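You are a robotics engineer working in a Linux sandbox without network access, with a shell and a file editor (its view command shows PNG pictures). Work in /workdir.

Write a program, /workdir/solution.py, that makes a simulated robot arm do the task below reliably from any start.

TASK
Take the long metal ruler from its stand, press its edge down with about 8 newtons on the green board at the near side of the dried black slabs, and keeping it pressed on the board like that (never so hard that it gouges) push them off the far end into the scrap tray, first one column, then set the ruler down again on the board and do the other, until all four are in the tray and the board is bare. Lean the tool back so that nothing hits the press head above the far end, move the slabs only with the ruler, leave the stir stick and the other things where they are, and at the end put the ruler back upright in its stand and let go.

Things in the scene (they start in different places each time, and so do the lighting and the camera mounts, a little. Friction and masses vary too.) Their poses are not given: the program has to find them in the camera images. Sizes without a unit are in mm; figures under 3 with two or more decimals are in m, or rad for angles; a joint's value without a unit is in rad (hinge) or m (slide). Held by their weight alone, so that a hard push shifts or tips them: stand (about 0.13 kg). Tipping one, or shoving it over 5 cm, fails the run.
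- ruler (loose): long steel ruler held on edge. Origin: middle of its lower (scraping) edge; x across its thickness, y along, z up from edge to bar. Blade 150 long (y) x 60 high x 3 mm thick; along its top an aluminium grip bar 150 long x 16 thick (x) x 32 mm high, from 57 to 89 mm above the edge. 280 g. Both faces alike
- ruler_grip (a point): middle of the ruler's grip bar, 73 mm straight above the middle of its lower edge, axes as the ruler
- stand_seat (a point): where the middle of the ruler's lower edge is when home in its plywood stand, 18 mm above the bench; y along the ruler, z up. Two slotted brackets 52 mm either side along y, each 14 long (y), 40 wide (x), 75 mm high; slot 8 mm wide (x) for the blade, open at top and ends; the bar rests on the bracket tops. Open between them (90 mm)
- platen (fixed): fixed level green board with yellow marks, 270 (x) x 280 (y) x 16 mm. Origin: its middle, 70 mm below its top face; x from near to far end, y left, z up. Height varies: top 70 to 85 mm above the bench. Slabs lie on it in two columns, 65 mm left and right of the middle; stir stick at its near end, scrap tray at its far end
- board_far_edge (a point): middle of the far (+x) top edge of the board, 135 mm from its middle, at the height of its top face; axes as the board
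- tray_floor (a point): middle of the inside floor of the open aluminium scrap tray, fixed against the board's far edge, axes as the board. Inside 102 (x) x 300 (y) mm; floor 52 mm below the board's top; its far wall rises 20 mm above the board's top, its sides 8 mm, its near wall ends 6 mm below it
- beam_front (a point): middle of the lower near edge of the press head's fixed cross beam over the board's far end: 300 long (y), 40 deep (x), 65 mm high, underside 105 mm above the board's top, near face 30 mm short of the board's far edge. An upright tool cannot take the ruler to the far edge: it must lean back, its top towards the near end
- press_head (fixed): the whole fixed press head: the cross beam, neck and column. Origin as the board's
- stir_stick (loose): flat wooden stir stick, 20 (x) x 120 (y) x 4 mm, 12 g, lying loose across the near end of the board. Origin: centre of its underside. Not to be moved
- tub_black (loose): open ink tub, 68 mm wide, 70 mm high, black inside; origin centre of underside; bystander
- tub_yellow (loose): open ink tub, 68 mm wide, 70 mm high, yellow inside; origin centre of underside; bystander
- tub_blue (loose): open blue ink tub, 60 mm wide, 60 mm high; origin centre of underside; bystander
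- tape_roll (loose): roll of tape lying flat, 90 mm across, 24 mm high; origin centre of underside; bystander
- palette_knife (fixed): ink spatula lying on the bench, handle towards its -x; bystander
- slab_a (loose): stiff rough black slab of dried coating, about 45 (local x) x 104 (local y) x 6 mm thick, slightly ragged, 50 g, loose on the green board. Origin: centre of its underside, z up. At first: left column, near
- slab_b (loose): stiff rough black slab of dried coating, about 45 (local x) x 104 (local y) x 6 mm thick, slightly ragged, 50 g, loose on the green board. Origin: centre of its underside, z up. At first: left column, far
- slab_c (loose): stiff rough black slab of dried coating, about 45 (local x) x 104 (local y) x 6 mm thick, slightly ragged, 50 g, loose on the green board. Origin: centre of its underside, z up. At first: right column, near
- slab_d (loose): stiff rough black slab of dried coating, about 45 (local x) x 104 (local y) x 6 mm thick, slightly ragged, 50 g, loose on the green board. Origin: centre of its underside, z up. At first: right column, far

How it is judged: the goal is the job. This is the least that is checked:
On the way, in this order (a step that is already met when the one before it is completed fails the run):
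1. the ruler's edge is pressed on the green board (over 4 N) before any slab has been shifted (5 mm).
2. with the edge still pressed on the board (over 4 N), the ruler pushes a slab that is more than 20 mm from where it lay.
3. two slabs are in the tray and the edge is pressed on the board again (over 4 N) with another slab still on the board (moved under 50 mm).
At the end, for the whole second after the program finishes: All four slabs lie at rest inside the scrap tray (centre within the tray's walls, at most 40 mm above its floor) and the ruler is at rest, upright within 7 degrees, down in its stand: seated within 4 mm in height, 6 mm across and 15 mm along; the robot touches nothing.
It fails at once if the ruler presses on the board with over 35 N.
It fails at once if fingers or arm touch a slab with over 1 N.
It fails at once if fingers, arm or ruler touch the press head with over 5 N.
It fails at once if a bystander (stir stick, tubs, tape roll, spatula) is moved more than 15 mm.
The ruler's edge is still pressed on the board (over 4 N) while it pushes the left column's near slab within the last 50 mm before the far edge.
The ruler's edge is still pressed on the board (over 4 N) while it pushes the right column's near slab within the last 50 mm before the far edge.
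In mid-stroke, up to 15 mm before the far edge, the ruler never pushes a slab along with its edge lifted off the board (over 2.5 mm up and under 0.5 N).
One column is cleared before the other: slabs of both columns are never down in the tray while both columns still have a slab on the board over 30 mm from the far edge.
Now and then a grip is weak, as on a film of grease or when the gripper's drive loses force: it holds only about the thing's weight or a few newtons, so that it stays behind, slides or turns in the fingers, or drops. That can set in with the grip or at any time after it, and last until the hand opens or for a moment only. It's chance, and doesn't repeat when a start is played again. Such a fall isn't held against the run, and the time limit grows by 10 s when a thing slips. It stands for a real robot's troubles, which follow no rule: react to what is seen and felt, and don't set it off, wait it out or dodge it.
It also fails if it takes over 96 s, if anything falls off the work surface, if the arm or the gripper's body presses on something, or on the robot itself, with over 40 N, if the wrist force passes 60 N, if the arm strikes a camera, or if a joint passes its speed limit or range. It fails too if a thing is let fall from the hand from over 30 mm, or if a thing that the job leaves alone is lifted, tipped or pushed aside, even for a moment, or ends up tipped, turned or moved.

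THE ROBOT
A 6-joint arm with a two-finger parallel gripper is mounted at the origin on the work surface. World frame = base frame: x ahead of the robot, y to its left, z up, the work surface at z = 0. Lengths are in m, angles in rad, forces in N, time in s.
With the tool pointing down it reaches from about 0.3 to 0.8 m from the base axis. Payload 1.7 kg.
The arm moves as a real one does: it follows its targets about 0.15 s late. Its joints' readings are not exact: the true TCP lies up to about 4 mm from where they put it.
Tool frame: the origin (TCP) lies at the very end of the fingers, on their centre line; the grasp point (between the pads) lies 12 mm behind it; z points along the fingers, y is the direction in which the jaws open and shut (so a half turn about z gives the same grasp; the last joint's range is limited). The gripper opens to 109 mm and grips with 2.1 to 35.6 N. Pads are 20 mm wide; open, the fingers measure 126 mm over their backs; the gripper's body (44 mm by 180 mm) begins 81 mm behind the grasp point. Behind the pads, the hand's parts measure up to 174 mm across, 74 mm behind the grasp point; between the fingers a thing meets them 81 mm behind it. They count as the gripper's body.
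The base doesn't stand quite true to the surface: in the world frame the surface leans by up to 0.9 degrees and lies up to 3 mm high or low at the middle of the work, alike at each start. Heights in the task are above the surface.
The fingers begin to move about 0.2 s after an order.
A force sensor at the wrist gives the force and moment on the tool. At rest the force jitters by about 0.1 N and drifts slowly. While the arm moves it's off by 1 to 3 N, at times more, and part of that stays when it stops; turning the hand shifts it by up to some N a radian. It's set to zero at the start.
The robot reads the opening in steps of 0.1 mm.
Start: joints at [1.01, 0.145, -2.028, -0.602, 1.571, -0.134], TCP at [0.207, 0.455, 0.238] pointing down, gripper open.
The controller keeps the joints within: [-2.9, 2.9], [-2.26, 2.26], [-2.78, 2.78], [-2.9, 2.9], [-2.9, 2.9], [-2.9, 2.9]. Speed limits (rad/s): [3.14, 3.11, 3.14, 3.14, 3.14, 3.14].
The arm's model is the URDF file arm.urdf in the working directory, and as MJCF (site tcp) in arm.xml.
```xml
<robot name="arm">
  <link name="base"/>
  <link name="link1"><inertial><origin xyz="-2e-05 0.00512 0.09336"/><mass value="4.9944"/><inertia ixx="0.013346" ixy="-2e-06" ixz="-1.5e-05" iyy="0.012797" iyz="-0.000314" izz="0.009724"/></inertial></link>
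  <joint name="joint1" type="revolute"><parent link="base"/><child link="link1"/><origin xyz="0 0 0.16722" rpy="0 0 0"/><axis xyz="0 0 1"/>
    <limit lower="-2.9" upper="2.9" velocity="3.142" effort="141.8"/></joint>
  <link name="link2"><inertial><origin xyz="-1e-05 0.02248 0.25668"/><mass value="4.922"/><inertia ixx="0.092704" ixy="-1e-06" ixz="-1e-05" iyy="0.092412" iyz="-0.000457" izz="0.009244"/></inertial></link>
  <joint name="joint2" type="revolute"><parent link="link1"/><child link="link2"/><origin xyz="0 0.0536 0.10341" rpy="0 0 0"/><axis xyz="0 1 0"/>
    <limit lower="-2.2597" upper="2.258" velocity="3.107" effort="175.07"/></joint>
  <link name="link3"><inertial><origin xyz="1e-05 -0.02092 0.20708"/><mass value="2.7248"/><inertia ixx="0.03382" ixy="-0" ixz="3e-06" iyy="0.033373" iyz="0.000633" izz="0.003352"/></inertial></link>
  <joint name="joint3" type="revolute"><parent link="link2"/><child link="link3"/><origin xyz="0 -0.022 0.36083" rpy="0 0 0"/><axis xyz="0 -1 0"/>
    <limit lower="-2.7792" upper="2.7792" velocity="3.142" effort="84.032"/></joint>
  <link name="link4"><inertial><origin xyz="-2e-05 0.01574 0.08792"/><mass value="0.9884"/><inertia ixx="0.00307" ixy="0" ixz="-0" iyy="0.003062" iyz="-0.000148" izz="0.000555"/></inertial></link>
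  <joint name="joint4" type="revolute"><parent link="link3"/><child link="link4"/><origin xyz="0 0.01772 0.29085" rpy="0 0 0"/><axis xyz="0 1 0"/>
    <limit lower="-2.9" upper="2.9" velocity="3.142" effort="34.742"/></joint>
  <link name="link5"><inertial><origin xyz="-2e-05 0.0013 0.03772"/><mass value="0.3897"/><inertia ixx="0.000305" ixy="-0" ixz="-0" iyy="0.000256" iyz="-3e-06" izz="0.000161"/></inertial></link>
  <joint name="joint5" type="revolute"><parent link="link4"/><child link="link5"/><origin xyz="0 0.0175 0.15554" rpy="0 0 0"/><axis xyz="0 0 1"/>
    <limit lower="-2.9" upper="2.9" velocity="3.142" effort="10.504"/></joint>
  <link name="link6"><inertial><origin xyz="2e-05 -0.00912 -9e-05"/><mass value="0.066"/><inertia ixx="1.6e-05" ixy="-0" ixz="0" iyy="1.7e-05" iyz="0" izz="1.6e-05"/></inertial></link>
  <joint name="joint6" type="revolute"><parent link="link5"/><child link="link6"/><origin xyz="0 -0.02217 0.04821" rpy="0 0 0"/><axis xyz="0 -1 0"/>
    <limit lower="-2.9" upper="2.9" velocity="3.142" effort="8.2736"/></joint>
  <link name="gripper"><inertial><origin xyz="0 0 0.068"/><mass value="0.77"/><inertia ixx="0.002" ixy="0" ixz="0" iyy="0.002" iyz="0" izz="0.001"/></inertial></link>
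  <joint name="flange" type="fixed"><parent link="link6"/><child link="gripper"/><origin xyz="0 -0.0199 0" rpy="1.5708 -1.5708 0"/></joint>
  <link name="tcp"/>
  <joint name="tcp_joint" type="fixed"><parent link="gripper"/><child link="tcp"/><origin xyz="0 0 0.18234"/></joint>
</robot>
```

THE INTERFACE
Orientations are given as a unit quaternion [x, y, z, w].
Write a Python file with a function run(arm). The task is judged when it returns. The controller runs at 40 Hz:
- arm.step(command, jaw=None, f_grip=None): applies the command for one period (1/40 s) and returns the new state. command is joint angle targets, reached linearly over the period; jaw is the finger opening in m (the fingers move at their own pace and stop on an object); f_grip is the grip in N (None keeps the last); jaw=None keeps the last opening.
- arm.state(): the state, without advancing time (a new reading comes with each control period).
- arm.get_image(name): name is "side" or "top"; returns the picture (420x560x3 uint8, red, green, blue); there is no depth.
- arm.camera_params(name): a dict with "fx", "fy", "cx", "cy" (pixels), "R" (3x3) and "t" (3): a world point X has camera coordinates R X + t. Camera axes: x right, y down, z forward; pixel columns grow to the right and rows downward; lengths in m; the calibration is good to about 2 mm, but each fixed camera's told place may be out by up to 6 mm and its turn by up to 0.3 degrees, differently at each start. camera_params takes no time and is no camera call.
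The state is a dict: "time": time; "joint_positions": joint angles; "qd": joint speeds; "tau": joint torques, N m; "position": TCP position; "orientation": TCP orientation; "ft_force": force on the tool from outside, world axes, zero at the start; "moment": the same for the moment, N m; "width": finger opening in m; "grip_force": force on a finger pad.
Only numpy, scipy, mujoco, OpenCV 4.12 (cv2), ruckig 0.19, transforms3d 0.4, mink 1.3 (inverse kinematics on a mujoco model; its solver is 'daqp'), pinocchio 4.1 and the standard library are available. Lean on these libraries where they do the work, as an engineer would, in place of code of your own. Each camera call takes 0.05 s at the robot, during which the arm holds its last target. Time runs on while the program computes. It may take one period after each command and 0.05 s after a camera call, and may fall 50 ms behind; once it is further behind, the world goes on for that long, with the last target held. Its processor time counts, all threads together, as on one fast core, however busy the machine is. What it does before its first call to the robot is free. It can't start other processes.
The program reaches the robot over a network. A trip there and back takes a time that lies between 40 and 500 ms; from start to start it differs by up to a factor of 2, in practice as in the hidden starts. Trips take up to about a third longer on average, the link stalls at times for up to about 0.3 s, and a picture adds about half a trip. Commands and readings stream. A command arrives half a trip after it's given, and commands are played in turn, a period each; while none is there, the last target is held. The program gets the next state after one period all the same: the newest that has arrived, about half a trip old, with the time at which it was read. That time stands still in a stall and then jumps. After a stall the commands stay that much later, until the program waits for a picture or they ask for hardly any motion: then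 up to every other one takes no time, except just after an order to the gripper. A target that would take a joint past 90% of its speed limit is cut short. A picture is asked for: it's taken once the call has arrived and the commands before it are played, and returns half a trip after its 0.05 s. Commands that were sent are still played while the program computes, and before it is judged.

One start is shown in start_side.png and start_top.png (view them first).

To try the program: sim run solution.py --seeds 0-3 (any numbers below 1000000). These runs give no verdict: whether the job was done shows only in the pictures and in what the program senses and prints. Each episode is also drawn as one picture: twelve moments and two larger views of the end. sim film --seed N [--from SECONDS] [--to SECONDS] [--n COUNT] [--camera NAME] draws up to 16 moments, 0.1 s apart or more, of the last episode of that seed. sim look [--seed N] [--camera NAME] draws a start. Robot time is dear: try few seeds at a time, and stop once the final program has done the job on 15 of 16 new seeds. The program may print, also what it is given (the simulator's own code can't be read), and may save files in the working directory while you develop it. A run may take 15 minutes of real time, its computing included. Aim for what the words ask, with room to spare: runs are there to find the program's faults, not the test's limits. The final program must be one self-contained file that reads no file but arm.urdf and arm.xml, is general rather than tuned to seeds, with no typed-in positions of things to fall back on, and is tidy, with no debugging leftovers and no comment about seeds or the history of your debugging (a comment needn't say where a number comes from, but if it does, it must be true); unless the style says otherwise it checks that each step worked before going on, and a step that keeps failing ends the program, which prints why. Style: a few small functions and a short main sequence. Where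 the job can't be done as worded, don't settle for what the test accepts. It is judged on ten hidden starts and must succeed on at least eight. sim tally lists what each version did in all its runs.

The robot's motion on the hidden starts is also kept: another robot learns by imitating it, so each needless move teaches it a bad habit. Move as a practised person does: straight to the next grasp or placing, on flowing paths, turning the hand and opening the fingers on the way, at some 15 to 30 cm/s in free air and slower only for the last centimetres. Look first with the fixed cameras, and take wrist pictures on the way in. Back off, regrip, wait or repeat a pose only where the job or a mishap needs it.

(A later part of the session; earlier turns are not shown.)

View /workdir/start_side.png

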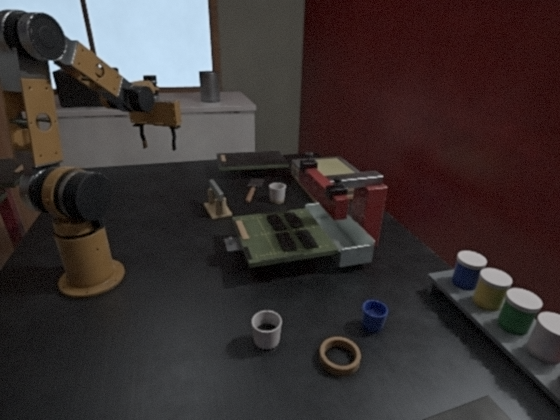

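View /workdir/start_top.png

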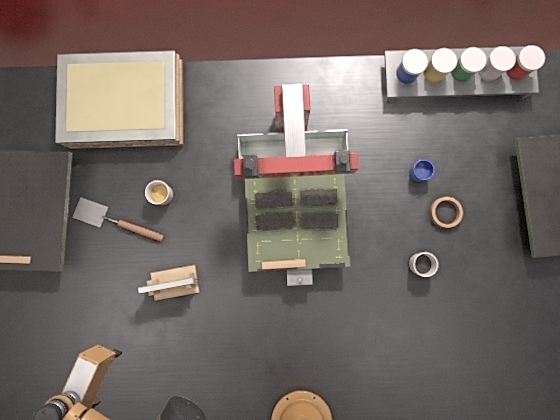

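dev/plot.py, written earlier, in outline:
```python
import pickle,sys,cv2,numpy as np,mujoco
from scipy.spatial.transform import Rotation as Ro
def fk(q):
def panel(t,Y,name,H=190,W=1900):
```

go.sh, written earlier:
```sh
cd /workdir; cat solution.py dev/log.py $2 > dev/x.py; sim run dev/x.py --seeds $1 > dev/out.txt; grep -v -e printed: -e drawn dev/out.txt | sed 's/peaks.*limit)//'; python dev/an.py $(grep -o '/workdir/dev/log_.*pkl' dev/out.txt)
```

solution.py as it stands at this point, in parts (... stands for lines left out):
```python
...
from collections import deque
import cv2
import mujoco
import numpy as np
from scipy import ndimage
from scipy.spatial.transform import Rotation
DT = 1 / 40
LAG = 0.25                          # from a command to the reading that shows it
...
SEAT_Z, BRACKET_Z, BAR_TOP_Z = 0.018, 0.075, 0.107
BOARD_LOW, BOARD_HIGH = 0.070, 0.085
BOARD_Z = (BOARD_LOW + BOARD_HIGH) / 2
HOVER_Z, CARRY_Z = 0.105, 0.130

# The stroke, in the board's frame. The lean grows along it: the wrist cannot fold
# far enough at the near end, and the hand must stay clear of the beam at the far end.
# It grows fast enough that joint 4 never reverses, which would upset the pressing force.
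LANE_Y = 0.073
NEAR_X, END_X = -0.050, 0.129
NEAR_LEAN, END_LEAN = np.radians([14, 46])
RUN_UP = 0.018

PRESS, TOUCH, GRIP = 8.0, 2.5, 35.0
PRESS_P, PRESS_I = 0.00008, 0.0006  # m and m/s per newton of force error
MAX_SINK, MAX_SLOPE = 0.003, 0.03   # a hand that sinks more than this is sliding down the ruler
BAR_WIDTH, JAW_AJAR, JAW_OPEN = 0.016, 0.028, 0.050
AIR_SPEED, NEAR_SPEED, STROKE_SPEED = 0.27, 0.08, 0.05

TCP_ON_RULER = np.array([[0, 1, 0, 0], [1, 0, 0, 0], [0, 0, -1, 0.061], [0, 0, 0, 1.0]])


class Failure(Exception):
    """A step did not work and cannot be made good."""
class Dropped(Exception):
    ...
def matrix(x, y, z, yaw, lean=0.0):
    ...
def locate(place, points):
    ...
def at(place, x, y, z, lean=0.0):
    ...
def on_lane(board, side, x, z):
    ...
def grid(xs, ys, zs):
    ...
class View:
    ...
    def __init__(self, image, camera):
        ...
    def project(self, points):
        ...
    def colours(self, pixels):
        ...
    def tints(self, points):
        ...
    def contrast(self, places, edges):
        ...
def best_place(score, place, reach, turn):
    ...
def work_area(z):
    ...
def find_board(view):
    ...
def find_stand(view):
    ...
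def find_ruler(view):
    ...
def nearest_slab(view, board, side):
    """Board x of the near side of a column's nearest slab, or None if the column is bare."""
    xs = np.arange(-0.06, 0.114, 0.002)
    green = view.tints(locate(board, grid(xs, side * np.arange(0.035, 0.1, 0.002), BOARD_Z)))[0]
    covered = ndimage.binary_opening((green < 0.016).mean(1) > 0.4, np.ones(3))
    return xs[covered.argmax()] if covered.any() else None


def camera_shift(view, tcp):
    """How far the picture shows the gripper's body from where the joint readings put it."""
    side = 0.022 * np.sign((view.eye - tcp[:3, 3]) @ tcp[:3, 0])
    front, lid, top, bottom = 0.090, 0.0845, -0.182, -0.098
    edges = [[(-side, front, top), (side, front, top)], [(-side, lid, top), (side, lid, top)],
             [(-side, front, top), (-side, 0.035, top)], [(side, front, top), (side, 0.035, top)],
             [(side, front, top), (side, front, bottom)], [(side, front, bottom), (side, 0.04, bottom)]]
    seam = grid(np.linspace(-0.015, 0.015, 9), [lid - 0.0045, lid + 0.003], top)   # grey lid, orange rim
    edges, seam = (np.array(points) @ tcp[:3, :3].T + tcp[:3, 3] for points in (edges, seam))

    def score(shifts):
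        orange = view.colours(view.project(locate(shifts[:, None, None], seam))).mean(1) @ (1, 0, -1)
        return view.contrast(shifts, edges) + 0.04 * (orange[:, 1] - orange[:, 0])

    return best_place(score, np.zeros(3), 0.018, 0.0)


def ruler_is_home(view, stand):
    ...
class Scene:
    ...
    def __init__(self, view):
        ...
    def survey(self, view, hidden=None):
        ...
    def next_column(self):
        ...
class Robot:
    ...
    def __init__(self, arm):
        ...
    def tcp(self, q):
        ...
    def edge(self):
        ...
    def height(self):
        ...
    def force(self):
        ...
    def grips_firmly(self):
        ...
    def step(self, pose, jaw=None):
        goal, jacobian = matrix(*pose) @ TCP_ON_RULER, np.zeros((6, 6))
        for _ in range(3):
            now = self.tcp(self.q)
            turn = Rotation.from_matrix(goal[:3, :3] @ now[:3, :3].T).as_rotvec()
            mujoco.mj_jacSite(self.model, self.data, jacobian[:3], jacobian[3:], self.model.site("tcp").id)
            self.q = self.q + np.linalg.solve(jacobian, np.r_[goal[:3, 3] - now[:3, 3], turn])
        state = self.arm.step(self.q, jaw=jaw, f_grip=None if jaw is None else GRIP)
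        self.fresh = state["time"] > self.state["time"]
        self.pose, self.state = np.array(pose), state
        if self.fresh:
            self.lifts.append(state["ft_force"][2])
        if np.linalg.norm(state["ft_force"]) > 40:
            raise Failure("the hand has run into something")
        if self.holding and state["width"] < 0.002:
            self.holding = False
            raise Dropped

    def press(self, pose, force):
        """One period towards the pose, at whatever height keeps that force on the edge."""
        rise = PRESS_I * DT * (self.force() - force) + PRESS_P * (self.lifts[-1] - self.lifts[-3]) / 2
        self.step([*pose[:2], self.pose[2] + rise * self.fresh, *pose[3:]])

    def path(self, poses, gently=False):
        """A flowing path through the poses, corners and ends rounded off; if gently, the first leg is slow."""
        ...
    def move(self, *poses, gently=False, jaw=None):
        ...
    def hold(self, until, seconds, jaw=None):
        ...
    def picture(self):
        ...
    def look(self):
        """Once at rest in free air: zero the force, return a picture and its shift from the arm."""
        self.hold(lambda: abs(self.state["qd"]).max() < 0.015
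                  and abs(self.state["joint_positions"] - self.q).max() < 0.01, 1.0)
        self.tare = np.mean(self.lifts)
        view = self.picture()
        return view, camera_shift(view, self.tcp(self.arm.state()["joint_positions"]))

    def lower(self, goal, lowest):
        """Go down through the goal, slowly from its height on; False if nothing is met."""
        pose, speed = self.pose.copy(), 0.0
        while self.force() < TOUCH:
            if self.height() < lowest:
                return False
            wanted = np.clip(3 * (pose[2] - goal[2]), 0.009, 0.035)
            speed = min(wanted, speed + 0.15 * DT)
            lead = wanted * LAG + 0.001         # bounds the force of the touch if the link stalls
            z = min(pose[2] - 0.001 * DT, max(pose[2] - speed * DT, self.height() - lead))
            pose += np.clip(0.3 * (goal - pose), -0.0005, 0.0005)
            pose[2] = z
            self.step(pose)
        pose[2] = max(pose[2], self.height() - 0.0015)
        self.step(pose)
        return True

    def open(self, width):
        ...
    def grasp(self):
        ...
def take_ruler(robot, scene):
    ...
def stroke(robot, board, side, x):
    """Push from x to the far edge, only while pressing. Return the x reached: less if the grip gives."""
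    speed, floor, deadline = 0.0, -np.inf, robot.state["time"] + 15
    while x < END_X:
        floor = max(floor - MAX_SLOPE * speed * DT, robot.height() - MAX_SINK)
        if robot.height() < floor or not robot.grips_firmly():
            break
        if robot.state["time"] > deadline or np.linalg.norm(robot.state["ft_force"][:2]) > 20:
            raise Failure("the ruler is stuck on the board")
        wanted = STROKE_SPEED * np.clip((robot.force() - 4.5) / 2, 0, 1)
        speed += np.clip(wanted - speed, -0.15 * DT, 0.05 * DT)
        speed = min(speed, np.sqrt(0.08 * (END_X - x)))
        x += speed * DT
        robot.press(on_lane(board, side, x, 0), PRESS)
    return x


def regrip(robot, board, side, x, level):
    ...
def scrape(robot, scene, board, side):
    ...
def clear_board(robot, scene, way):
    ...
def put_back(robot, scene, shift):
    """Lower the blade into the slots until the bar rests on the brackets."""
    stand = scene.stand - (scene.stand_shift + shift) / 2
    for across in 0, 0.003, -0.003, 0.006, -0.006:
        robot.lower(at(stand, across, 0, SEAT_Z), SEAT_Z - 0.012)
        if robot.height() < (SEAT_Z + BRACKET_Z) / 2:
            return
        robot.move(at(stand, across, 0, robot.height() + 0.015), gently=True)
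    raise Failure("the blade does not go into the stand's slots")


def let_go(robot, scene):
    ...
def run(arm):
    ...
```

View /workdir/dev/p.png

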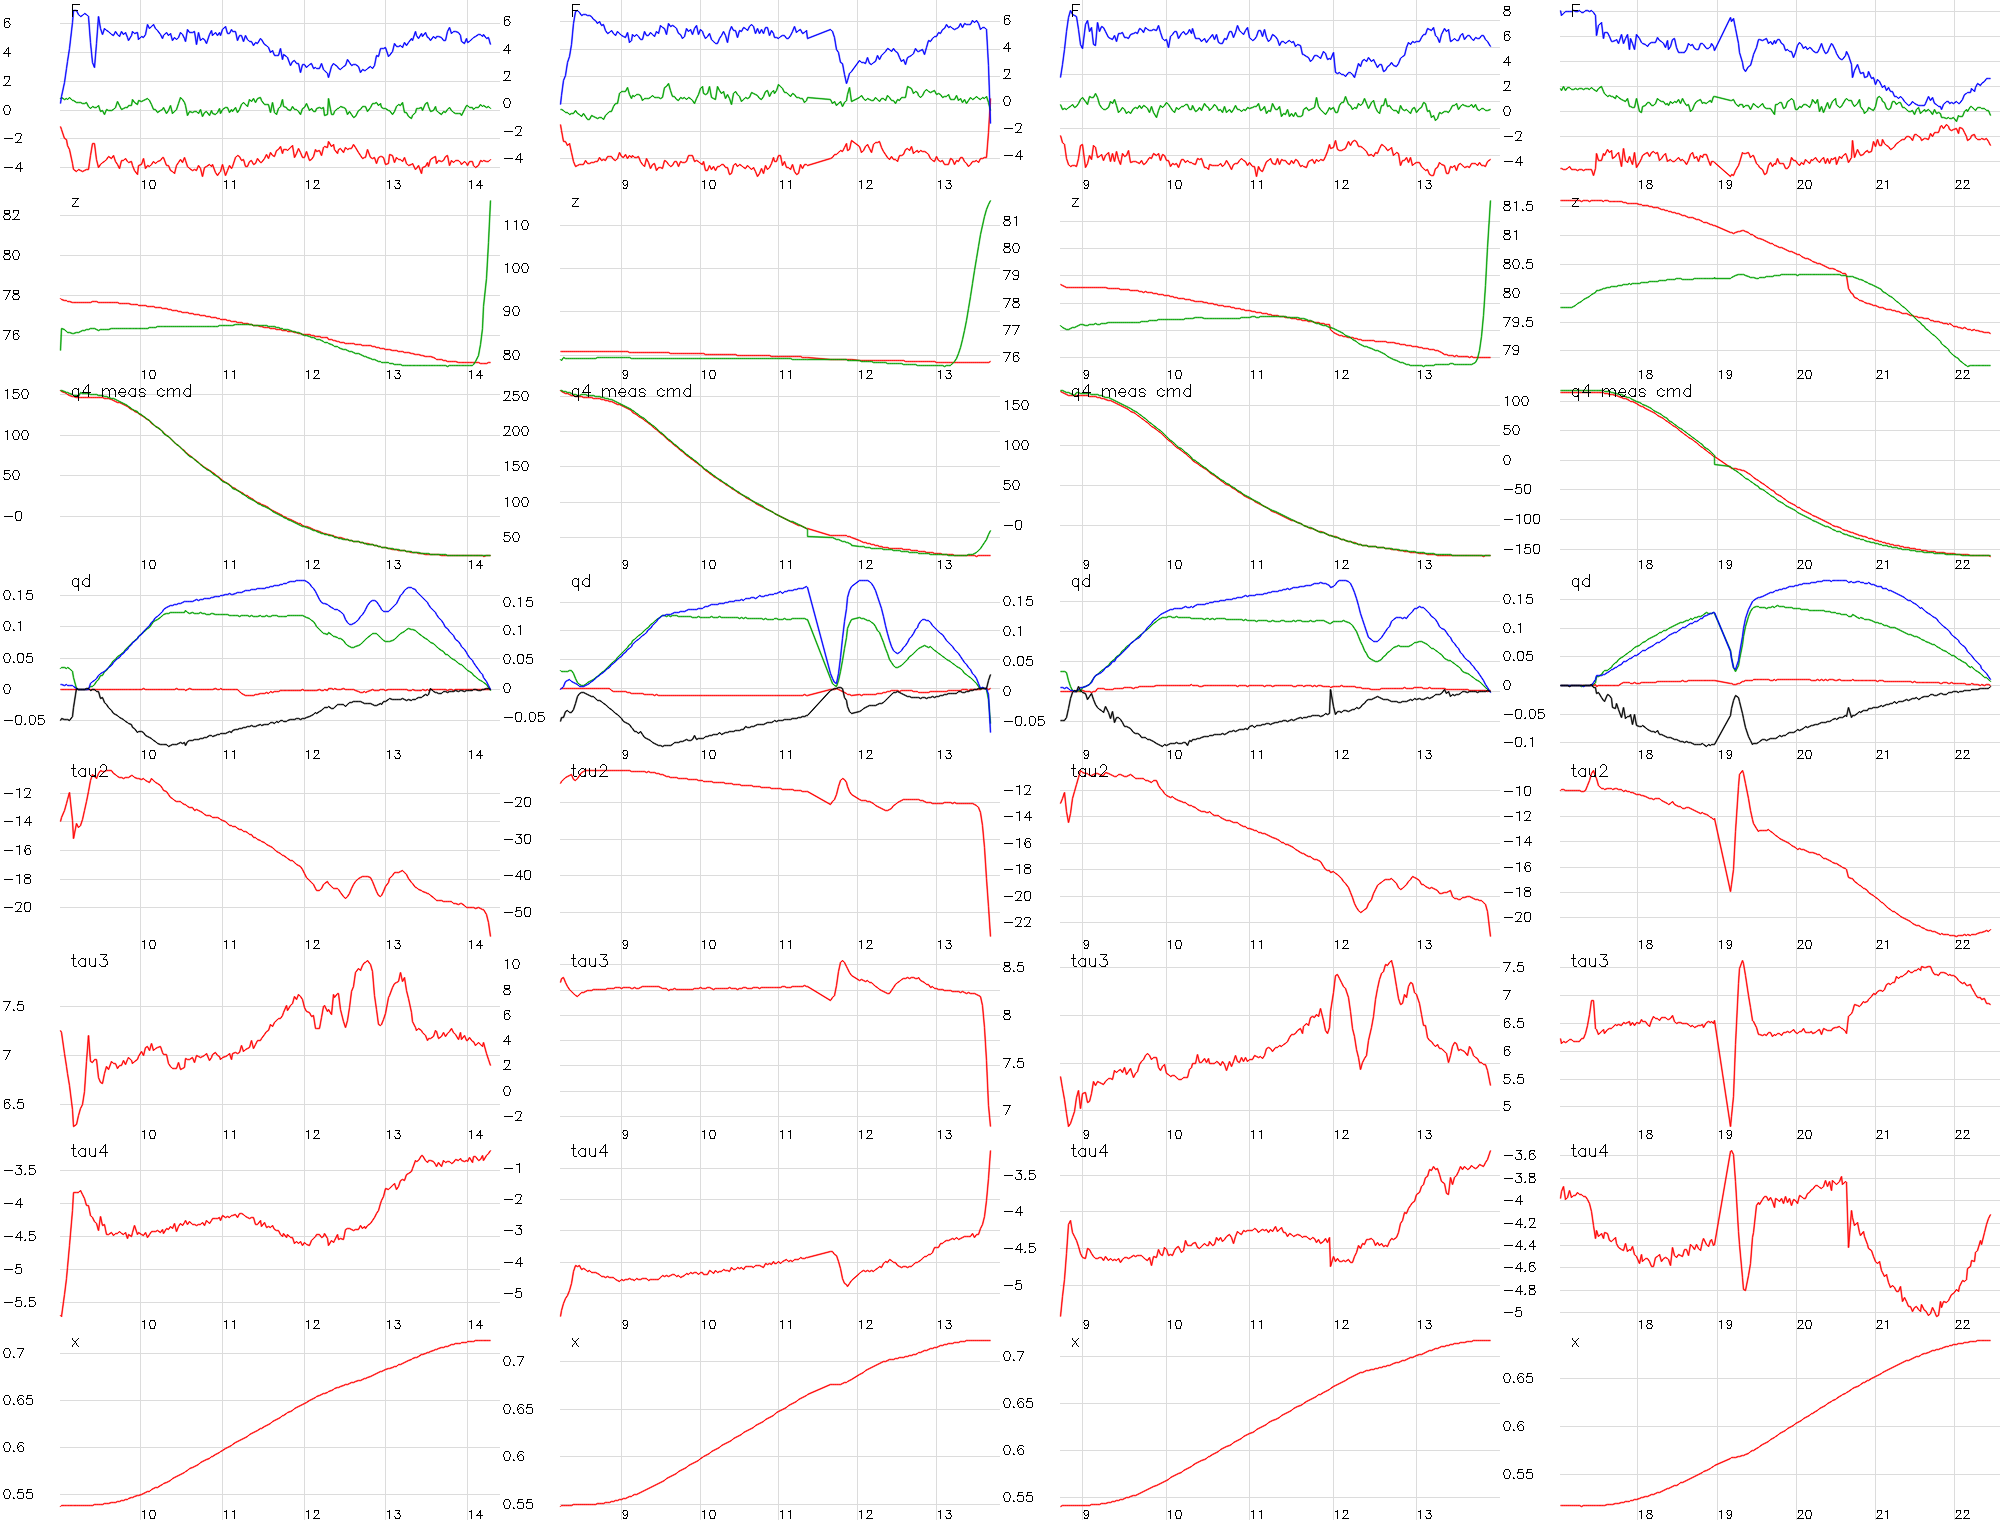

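```bash
cd /workdir; cp solution.py dev/old1.py; python - <<'E'
s=open('solution.py').read()
def R(a,b):
    global s
    assert a in s,a
    s=s.replace(a,b)
R("# It grows fast enough that joint 4 never reverses, which would upset the pressing force.","# A blade much more upright than NEAR_LEAN chatters.")
R("[14, 46]","[27, 46]")
R('''    side = 0.022 * np.sign((view.eye - tcp[:3, 3]) @ tcp[:3, 0])
    front, lid, top, bottom = 0.090, 0.0845, -0.182, -0.098
''','''    eye = (view.eye - tcp[:3, 3]) @ tcp[:3, :3]
    side, front, lid, top, bottom = 0.022 * np.sign(eye[0]), 0.090, 0.0845, -0.182, -0.098
    corner, brow = (-side, bottom) if eye[1] > front else (side, top)       # outline of the front face
''')
R("[[(-side, front, top), (side, front, top)]","[[(-side, front, brow), (side, front, brow)]")
R("[(side, front, top), (side, front, bottom)]","[(corner, front, top), (corner, front, bottom)]")
R('''    def press(self, pose, force):
        """One period towards the pose, at whatever height keeps that force on the edge."""''','''    def press(self, pose, force, climb=0.0):
        """Step to the pose at the height that keeps that force on the edge; the board rises by climb."""''')
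R("self.pose[2] + rise * self.fresh","self.pose[2] + climb + rise * self.fresh")
R('''        robot.press(on_lane(board, side, x, 0), PRESS)''','''        slope = np.clip((robot.height() - start_z) / (x - start_x + 0.02), -MAX_SLOPE, MAX_SLOPE)
        robot.press(on_lane(board, side, x, 0), PRESS, slope * speed * DT)''')
R('''    while x < END_X:''','''    start_x, start_z = x, robot.height()
    while x < END_X:''')
R("0.08, 0.05","0.08, 0.045")
open('solution.py','w').write(s)
E
cat > dev/h4.py <<'E'
import sys,glob;sys.path.insert(0,'..')
import old1 as O,numpy as np
from plot import load,fk
np.set_printoptions(precision=1,suppress=True,linewidth=220)
src=open('../solution.py').read();D=[]
for f in sorted(glob.glob('log_218*.pkl')+glob.glob('log_216*.pkl')+['log_217756170754.pkl']):
    A,I=load(f);I=[i for i in I if i[0]=='top'];r=O.find_ruler(O.View(*I[0][1:3]));g=np.argmax(A['grip_force']>20);n=40 if '216' in f[:8] else 12
    k=g-n+np.argmax(abs(A['moment'][g-n:g+1,1])>.06);on=(A['width'][k]-.0159)/2*np.sign(A['moment'][k,1]) if k>g-n else 0
    u=np.array([np.cos(r[2]),np.sin(r[2])]);truth=(r[:2]-A['e'][g-1,:2])@u+on
    D.append((u,truth,[(im,c,fk(st['joint_positions'])) for _,im,c,st,_ in I[1:] if abs(st['position'][1])>.25]))
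for p in('0.090, 0.0845, -0.182, -0.098','0.090, 0.0835, -0.182, -0.098','0.089, 0.0835, -0.182, -0.098','0.089, 0.083, -0.182, -0.098','0.089, 0.083, -0.182, -0.094'):
    M={};exec(src.replace('0.090, 0.0845, -0.182, -0.098',p),M)
    E=[np.array([M['camera_shift'](M['View'](im,c),T)[:2]@u-t for im,c,T in L])*1e3 for u,t,L in D]
    print(p,'%.2f %.2f'%(np.hstack(E).mean(),np.hstack(E).std()),*E)
E
cd dev; python h4.py
```

```text
0.090, 0.0845, -0.182, -0.098 -1.01 0.86 [-0.1 -0.1 -1.  -0.1 -0.4] [-0.3  0.4 -0.8 -0.2 -1. ] [-1.4 -1.7 -1.8 -1.9] [-2.7 -2.2 -3.2 -3.1] [-0.3 -0.5 -2.1 -0.7] [-1.5 -1.3 -2.  -1.9] [-0.6 -0.7 -0.4 -0.5 -0.2 -0.7] [-1.  -0.8 -1.1 -1. ] [-0.2 -0.  -0.5 -0.7]
0.090, 0.0835, -0.182, -0.098 -0.65 0.92 [ 0.5 -1.  -1.6  0.5  0.6] [ 0.4  0.7 -0.1  0.7 -0.4] [-1.1 -1.4 -1.5 -1.4] [-2.2 -1.6 -2.4 -2.7] [-1.2 -1.3 -1.7 -1.7] [-1.1 -1.  -1.7 -1.3] [ 0.1 -0.1  0.2  0.2  0.1 -0.1] [-0.4 -0.2 -0.8 -0.4] [ 0.1  0.6 -0.2 -0. ]
0.089, 0.0835, -0.182, -0.098 -0.03 0.87 [ 0.8  0.8 -0.1  0.8  0.9] [0.7 1.3 0.5 0.7 0. ] [-0.8 -0.8 -0.9 -0.8] [-1.8 -1.  -2.  -2.2] [ 0.6  0.5 -1.2  0.4] [-0.5 -0.4 -1.2 -1. ] [0.4 0.2 0.4 0.7 0.7 0.2] [-0.1  0.4 -0.2 -0.1] [0.7 1.2 0.5 0.3]
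0.089, 0.083, -0.182, -0.098 0.09 0.92 [ 1.4  1.1 -0.7  1.1  1.2] [0.9 1.6 0.5 1.  0.3] [-0.5 -0.5 -0.9 -0.7] [-1.5 -0.9 -2.  -2.2] [-0.3 -0.5 -0.9 -0.8] [-0.2 -0.1 -0.9 -0.7] [0.7 0.5 0.8 0.7 0.7 0.5] [0.2 0.4 0.1 0.2] [1.  1.2 0.8 0.6]
0.089, 0.083, -0.182, -0.094 0.08 0.90 [ 1.2  1.2 -0.   1.2  1.2] [1.  1.7 0.6 1.  0.3] [-0.5 -0.5 -0.9 -0.8] [-1.6 -0.9 -2.  -2.2] [-0.3 -0.4 -0.8 -0.7] [-0.4 -0.2 -0.7 -0.6] [0.6 0.4 0.7 0.7 0.6 0.4] [0.2 0.5 0.  0.2] [0.7 1.2 0.7 0.6]
```

```bash
cd /workdir; python - <<'E'
s=open('solution.py').read()
def R(a,b):
    global s
    assert a in s,a
    s=s.replace(a,b)
R("0.090, 0.0845,","0.089, 0.0835,")
R("pose, speed = self.pose.copy(), 0.0","pose, speed = self.pose.copy(), TOUCH_SPEED")
R("0.009, 0.035)","TOUCH_SPEED, LOWER_SPEED)")
R("0.08, 0.045\n","0.08, 0.045\nLOWER_SPEED, TOUCH_SPEED = 0.028, 0.009\n")
R('["ft_force"]) > 40','["ft_force"]) > 50')
R('''        robot.lower(at(stand, across, 0, SEAT_Z), SEAT_Z - 0.012)
''','''        if not robot.lower(at(stand, across, 0, BRACKET_Z - 0.003), BRACKET_Z - 0.002):
            robot.lower(at(stand, across, 0, SEAT_Z), SEAT_Z - 0.012)
''')
open('solution.py','w').write(s)
E
sh dev/go.sh 16-21
```

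```text
seed 16: ran (39.23 s, 0.12 s of it while the program computed)
  : {'wrist_N': 14.63, 'joint_speed': 0.5}
    Done: the board is bare and the ruler is back in its stand.
    /workdir/dev/log_218665806488.pkl
seed 17: ran (35.25 s, 0.12 s of it while the program computed)
  : {'wrist_N': 12.7, 'joint_speed': 0.45}
    Done: the board is bare and the ruler is back in its stand.
    /workdir/dev/log_218666632821.pkl
seed 18: ran (37.73 s, 0.12 s of it while the program computed)
  : {'wrist_N': 10.09, 'joint_speed': 0.45}
    Done: the board is bare and the ruler is back in its stand.
    /workdir/dev/log_218669485343.pkl
seed 19: ran (41.42 s, 0.16 s of it while the program computed)
  : {'wrist_N': 14.92, 'joint_speed': 0.43}
    Done: the board is bare and the ruler is back in its stand.
    /workdir/dev/log_218667959795.pkl
seed 20: ran (40.15 s, 0.09 s of it while the program computed)
  : {'wrist_N': 14.56, 'joint_speed': 0.41}
    Done: the board is bare and the ruler is back in its stand.
    /workdir/dev/log_218686971640.pkl
seed 21: ran (38.66 s, 0.09 s of it while the program computed)
  : {'wrist_N': 15.56, 'joint_speed': 0.39}
    Done: the board is bare and the ruler is back in its stand.
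    /workdir/dev/log_218687209658.pkl
6 run
218665806488.pkl stand y -0.34 shifts [-2.1 -3.6] [-2.1 -2.4] [-3.3 -2.1] [-2.1 -3.3] [-2.4 -2.7] [-2.4 -3.3]
   home 1.53/0.00 1.31/0.19 0.99/0.96 0.99/0.96 1.05/0.43 1.41/0.12 1.43/0.11 | q4min -2.27 stall 0.03
   stroke t 12.3-17.8 z 71.9>69.1 tare -2.4 peak 11.5 push min/mean/max 4.0 7.8 9.8
   stroke t 21.4-29.5 z 71.4>69.0 tare -2.5 peak 15.5 push min/mean/max 0.5 7.9 15.5
   seat z 17.5 peak 11.8 rub 0.03 Nm; vs grasp [-0.1 -0.2] grasp z 18.4 F [0.5 0.6 1. ] onset -0.0 lift rub 0.03
218666632821.pkl stand y -0.34 shifts [-5.4  6.3] [-5.1  6.3] [-6.   7.2] [-4.5  7.2] [-5.4  7.8] [-5.4  6.9]
   home 1.46/0.09 1.39/0.17 1.03/0.95 0.91/1.01 1.25/0.24 1.46/0.15 1.46/0.15 | q4min -2.21 stall 0.16
   stroke t 11.1-17.1 z 82.1>78.7 tare -2.6 peak 13.3 push min/mean/max 5.9 7.6 10.6
   stroke t 20.3-26.1 z 81.9>78.6 tare -2.1 peak 12.6 push min/mean/max 6.8 7.6 8.8
   seat z 21.8 peak 13.5 rub 0.04 Nm; vs grasp [-0.4 -0.5] grasp z 18.4 F [2.6 2.9 4.6] onset 1.1 lift rub 0.07
218669485343.pkl stand y -0.35 shifts [3.3 4.8] [1.5 3.3] [1.5 2.7] [3.3 5.4] [2.7 6. ] [3.  4.8]
   home 1.24/0.17 0.77/0.44 0.95/1.05 0.96/1.04 0.95/0.48 0.83/0.43 0.87/0.41 | q4min -2.34 stall 0.25
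   stroke t 12.4-18.2 z 74.5>69.3 tare -2.6 peak 10.7 push min/mean/max 6.2 8.2 9.6
   stroke t 22.0-27.6 z 70.7>69.1 tare -2.9 peak 11.5 push min/mean/max 7.0 8.1 9.5
   seat z 13.7 peak 10.2 rub 0.02 Nm; vs grasp [-0.1 -0.3] grasp z 18.4 F [2.2 1.4 1.2] onset -0.0 lift rub 0.03
218667959795.pkl stand y -0.33 shifts [6.6 6.9] [3.6 6.6] [2.4 6.3] [6.6 7.2] [6.3 8.4] [6.3 7.5]
   home 1.51/0.00 1.67/0.05 1.00/1.01 1.00/1.01 1.04/0.43 1.49/0.05 1.52/0.03 | q4min -2.33 stall 0.03
   stroke t 12.3-21.1 z 74.6>71.7 tare -3.1 peak 16.1 push min/mean/max 0.2 7.7 14.7
   stroke t 24.7-31.2 z 73.7>71.3 tare -3.2 peak 14.1 push min/mean/max 5.4 7.9 12.9
   seat z 17.6 peak 14.1 rub 0.07 Nm; vs grasp [ 0.  -0.2] grasp z 18.3 F [3.4 0.8 1.1] onset 1.3 lift rub 0.02
218686971640.pkl stand y 0.34 shifts [-0.9 -0.6] [ 3.6 -2.7] [ 4.8 -3.3] [-0.6 -0.9] [-0.9 -1.8] [-0.9 -0.9]
   home 1.36/0.21 1.04/0.35 1.01/0.96 1.03/0.96 1.09/0.65 1.08/0.34 1.07/0.34 | q4min -2.32 stall 0.06
   stroke t 10.3-18.9 z 71.4>69.1 tare -2.8 peak 15.7 push min/mean/max 0.1 7.8 15.0
   stroke t 22.5-30.4 z 71.1>68.9 tare -2.9 peak 15.5 push min/mean/max 0.0 7.9 15.2
   seat z 17.1 peak 12.5 rub 0.01 Nm; vs grasp [-0.3  0. ] grasp z 18.5 F [1.4 0.5 2.1] onset -1.1 lift rub 0.11
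218687209658.pkl stand y -0.35 shifts [4.8 4.5] [4.5 5.4] [4.5 6.6] [4.8 4.8] [6.  5.7] [6.  4.8]
   home 1.34/0.30 1.33/0.31 0.99/1.00 0.99/1.00 0.96/0.60 1.37/0.32 1.38/0.32 | q4min -2.26 stall 0.03
   stroke t 11.6-19.8 z 80.7>77.9 tare -2.2 peak 16.3 push min/mean/max 0.5 7.9 16.3
   stroke t 23.1-28.7 z 80.0>77.7 tare -2.6 peak 11.8 push min/mean/max 7.1 8.0 9.2
   seat z 17.5 peak 12.8 rub 0.02 Nm; vs grasp [-0.1 -0.2] grasp z 18.4 F [0.8 1.3 3.2] onset 0.9 lift rub 0.03
```

```bash
cd /workdir/dev; cat > p3.py <<'E'
from plot import *
o=[]
for s in sys.argv[1:]:
    f,a,b=s.split(',');A,I=load('log_%s.pkl'%f);t=A['time'];k=(t>float(a))&(t<float(b))
    P=[('F',A['ft_force']),('z',np.c_[A['e'][:,2],A['ec'][:,2]]*1e3),('qd',A['qd'][:,:4]),('M',A['moment']),('x',np.c_[A['e'][:,0],A['ec'][:,0]])]
    o.append(np.vstack([panel(t[k],y[k],n,250,2000//(len(sys.argv)-1)) for n,y in P]))
cv2.imwrite('p.png',np.hstack(o))
E
python p3.py 218686971640,10,18.5 218687209658,11.3,19.4 218669485343,12.1,17.8
```

View /workdir/dev/p.png

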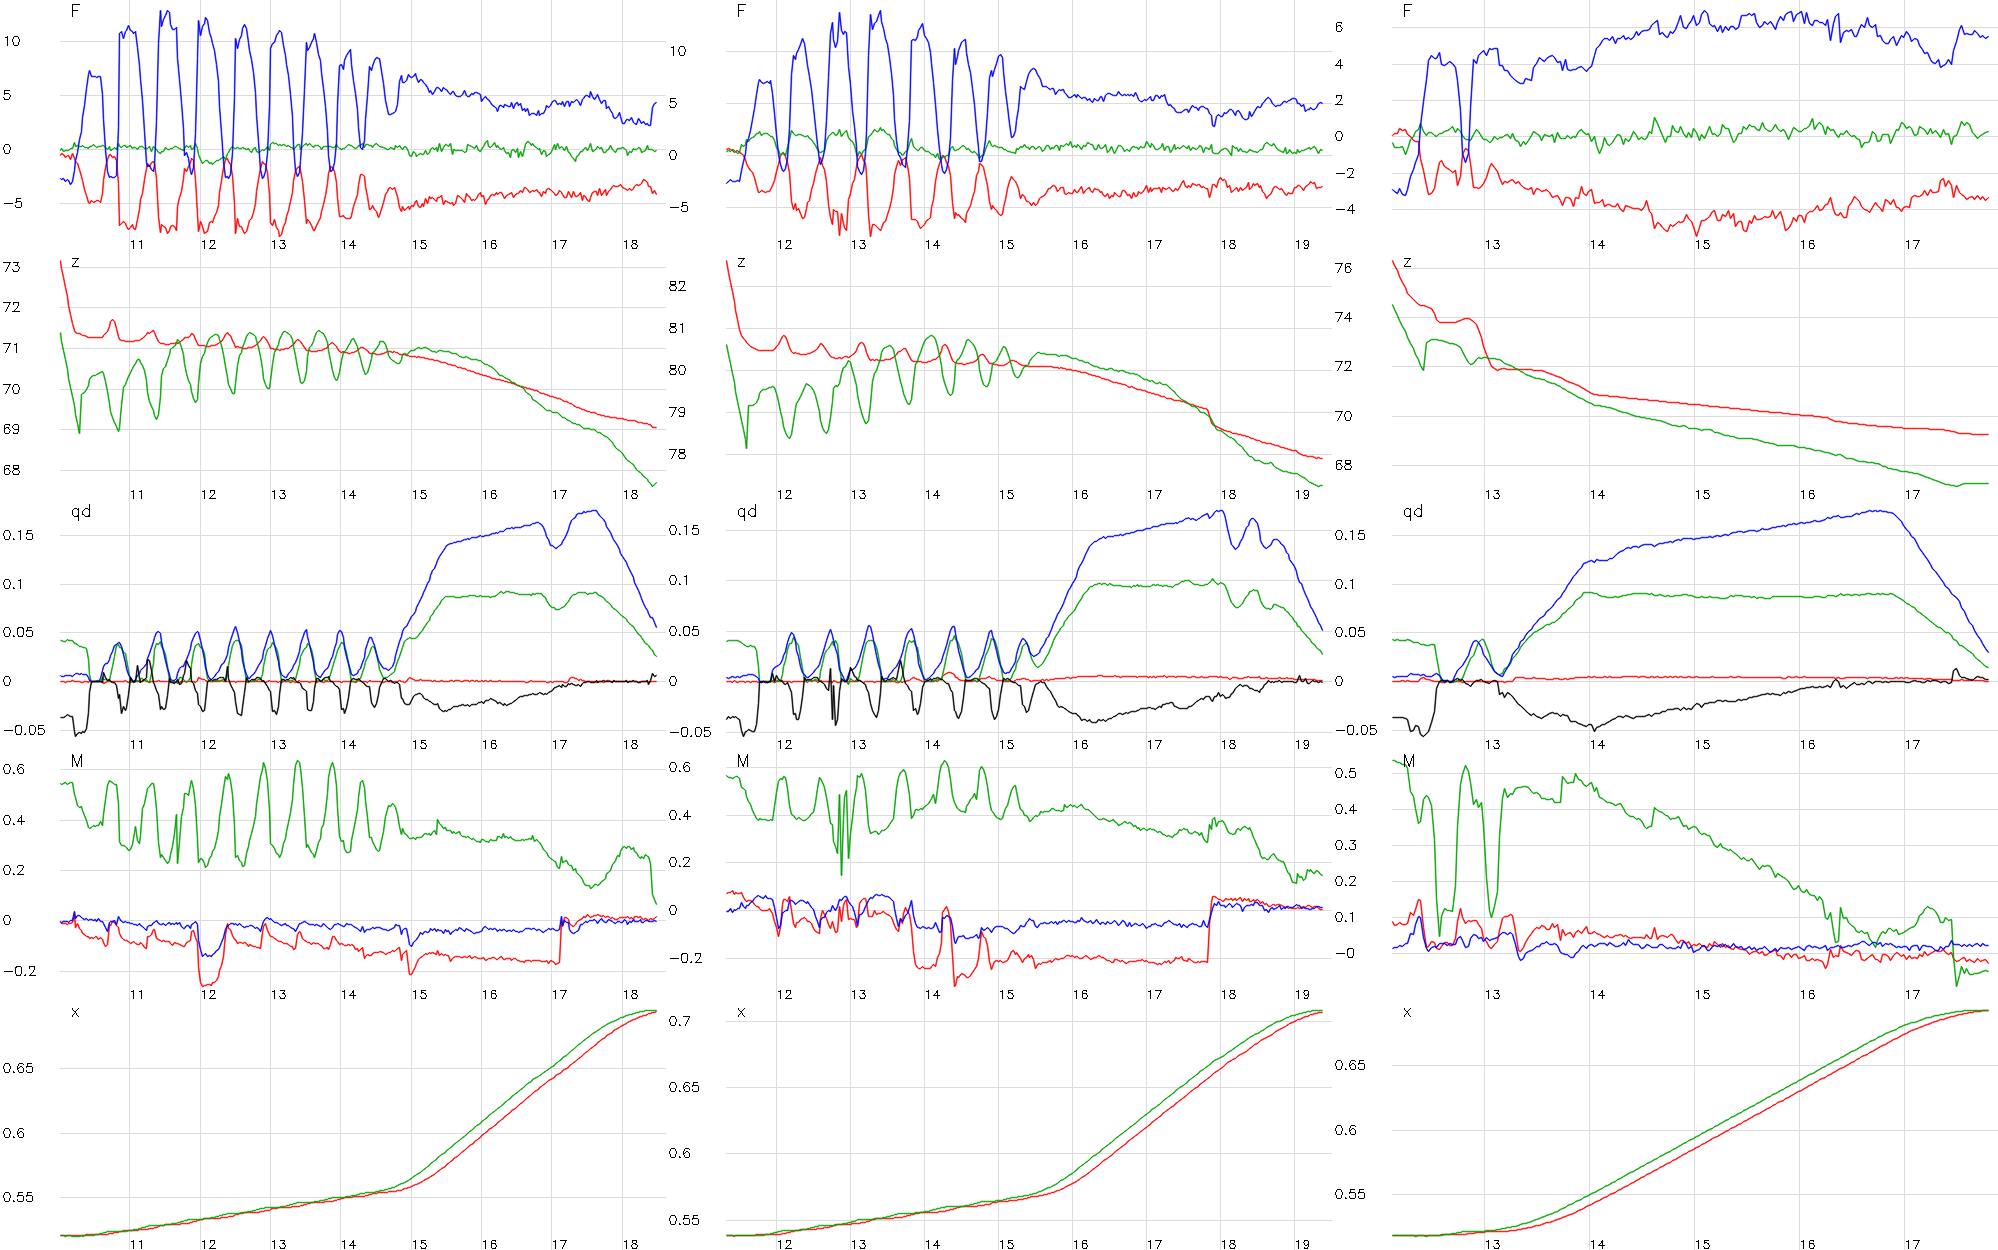

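```bash
cd /workdir; python - <<'E'
s=open('solution.py').read()
def R(a,b):
    global s
    assert a in s,a
    s=s.replace(a,b)
R("0.00008, 0.0006 ","0.00003, 0.0005 ")
R("[27, 46]","[26, 47]")
R("speed, floor, deadline = 0.0, -np.inf,","speed, pressed, floor, deadline = 0.0, 0.0, -np.inf,")
R('''        wanted = STROKE_SPEED * np.clip((robot.force() - 4.5) / 2, 0, 1)
        speed += np.clip(wanted - speed, -0.15 * DT, 0.05 * DT)
''','''        pressed += (robot.force() - pressed) * DT / 0.4
        wanted = STROKE_SPEED * np.clip((pressed - 4) / 2, 0, 1)
        speed += np.clip(wanted - speed, -0.06 * DT, min(0.012 + 3 * speed, 0.05) * DT)
''')
open('solution.py','w').write(s)
E
sh dev/go.sh 19-21
```

```text
seed 19: ran (37.7 s, 0.11 s of it while the program computed)
  : {'wrist_N': 12.54, 'joint_speed': 0.42}
    Done: the board is bare and the ruler is back in its stand.
    /workdir/dev/log_219046308370.pkl
seed 20: ran (35.09 s, 0.11 s of it while the program computed)
  : {'wrist_N': 10.78, 'joint_speed': 0.4}
    Done: the board is bare and the ruler is back in its stand.
    /workdir/dev/log_219046443099.pkl
seed 21: ran (36.27 s, 0.17 s of it while the program computed)
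  : {'wrist_N': 12.86, 'joint_speed': 0.38}
    Done: the board is bare and the ruler is back in its stand.
    /workdir/dev/log_219045272243.pkl
3 run
219046308370.pkl stand y -0.33 shifts [6.6 6.9] [3.6 6.3] [4.2 6. ] [6.6 7.2] [6.3 8.4] [6.3 7.5]
   home 1.51/0.00 1.67/0.05 1.00/1.01 1.00/1.01 1.05/0.43 1.49/0.04 1.51/0.03 | q4min -2.35 stall 0.03
   stroke t 12.3-18.2 z 74.6>71.6 tare -3.1 peak 12.8 push min/mean/max 6.1 7.9 10.2
   stroke t 21.9-27.6 z 73.7>71.3 tare -3.0 peak 11.3 push min/mean/max 7.0 7.9 9.6
   seat z 17.6 peak 14.9 rub 0.07 Nm; vs grasp [-0.  -0.2] grasp z 18.3 F [3.4 0.8 1.1] onset 1.3 lift rub 0.02
219046443099.pkl stand y 0.34 shifts [-0.9 -0.6] [ 0.  -2.7] [-0.9 -2.7] [-0.6 -0.9] [-0.9 -1.8] [-0.9 -0.9]
   home 1.36/0.21 1.06/0.35 1.00/0.96 1.02/0.95 1.03/0.65 1.08/0.34 1.07/0.34 | q4min -2.34 stall 0.07
   stroke t 10.2-15.9 z 71.3>69.0 tare -2.9 peak 12.5 push min/mean/max 6.8 7.7 8.8
   stroke t 19.6-25.3 z 71.1>68.7 tare -3.0 peak 10.4 push min/mean/max 6.7 7.7 8.8
   seat z 17.1 peak 12.1 rub 0.03 Nm; vs grasp [-0.3  0. ] grasp z 18.5 F [1.3 0.6 2.2] onset -1.1 lift rub 0.11
219045272243.pkl stand y -0.35 shifts [4.8 4.5] [4.5 5.4] [4.8 6.9] [4.8 4.8] [6.  5.7] [6.  4.8]
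   home 1.34/0.30 1.33/0.31 0.99/1.00 0.99/1.00 0.95/0.62 1.43/0.32 1.43/0.32 | q4min -2.29 stall 0.03
   stroke t 11.6-17.3 z 80.7>77.9 tare -2.2 peak 11.6 push min/mean/max 6.1 7.7 8.8
   stroke t 20.7-26.2 z 79.9>77.6 tare -2.6 peak 11.1 push min/mean/max 7.1 8.0 9.2
   seat z 17.4 peak 13.6 rub 0.03 Nm; vs grasp [-0.1 -0.2] grasp z 18.4 F [0.9 1.2 3.2] onset 0.9 lift rub 0.03
```

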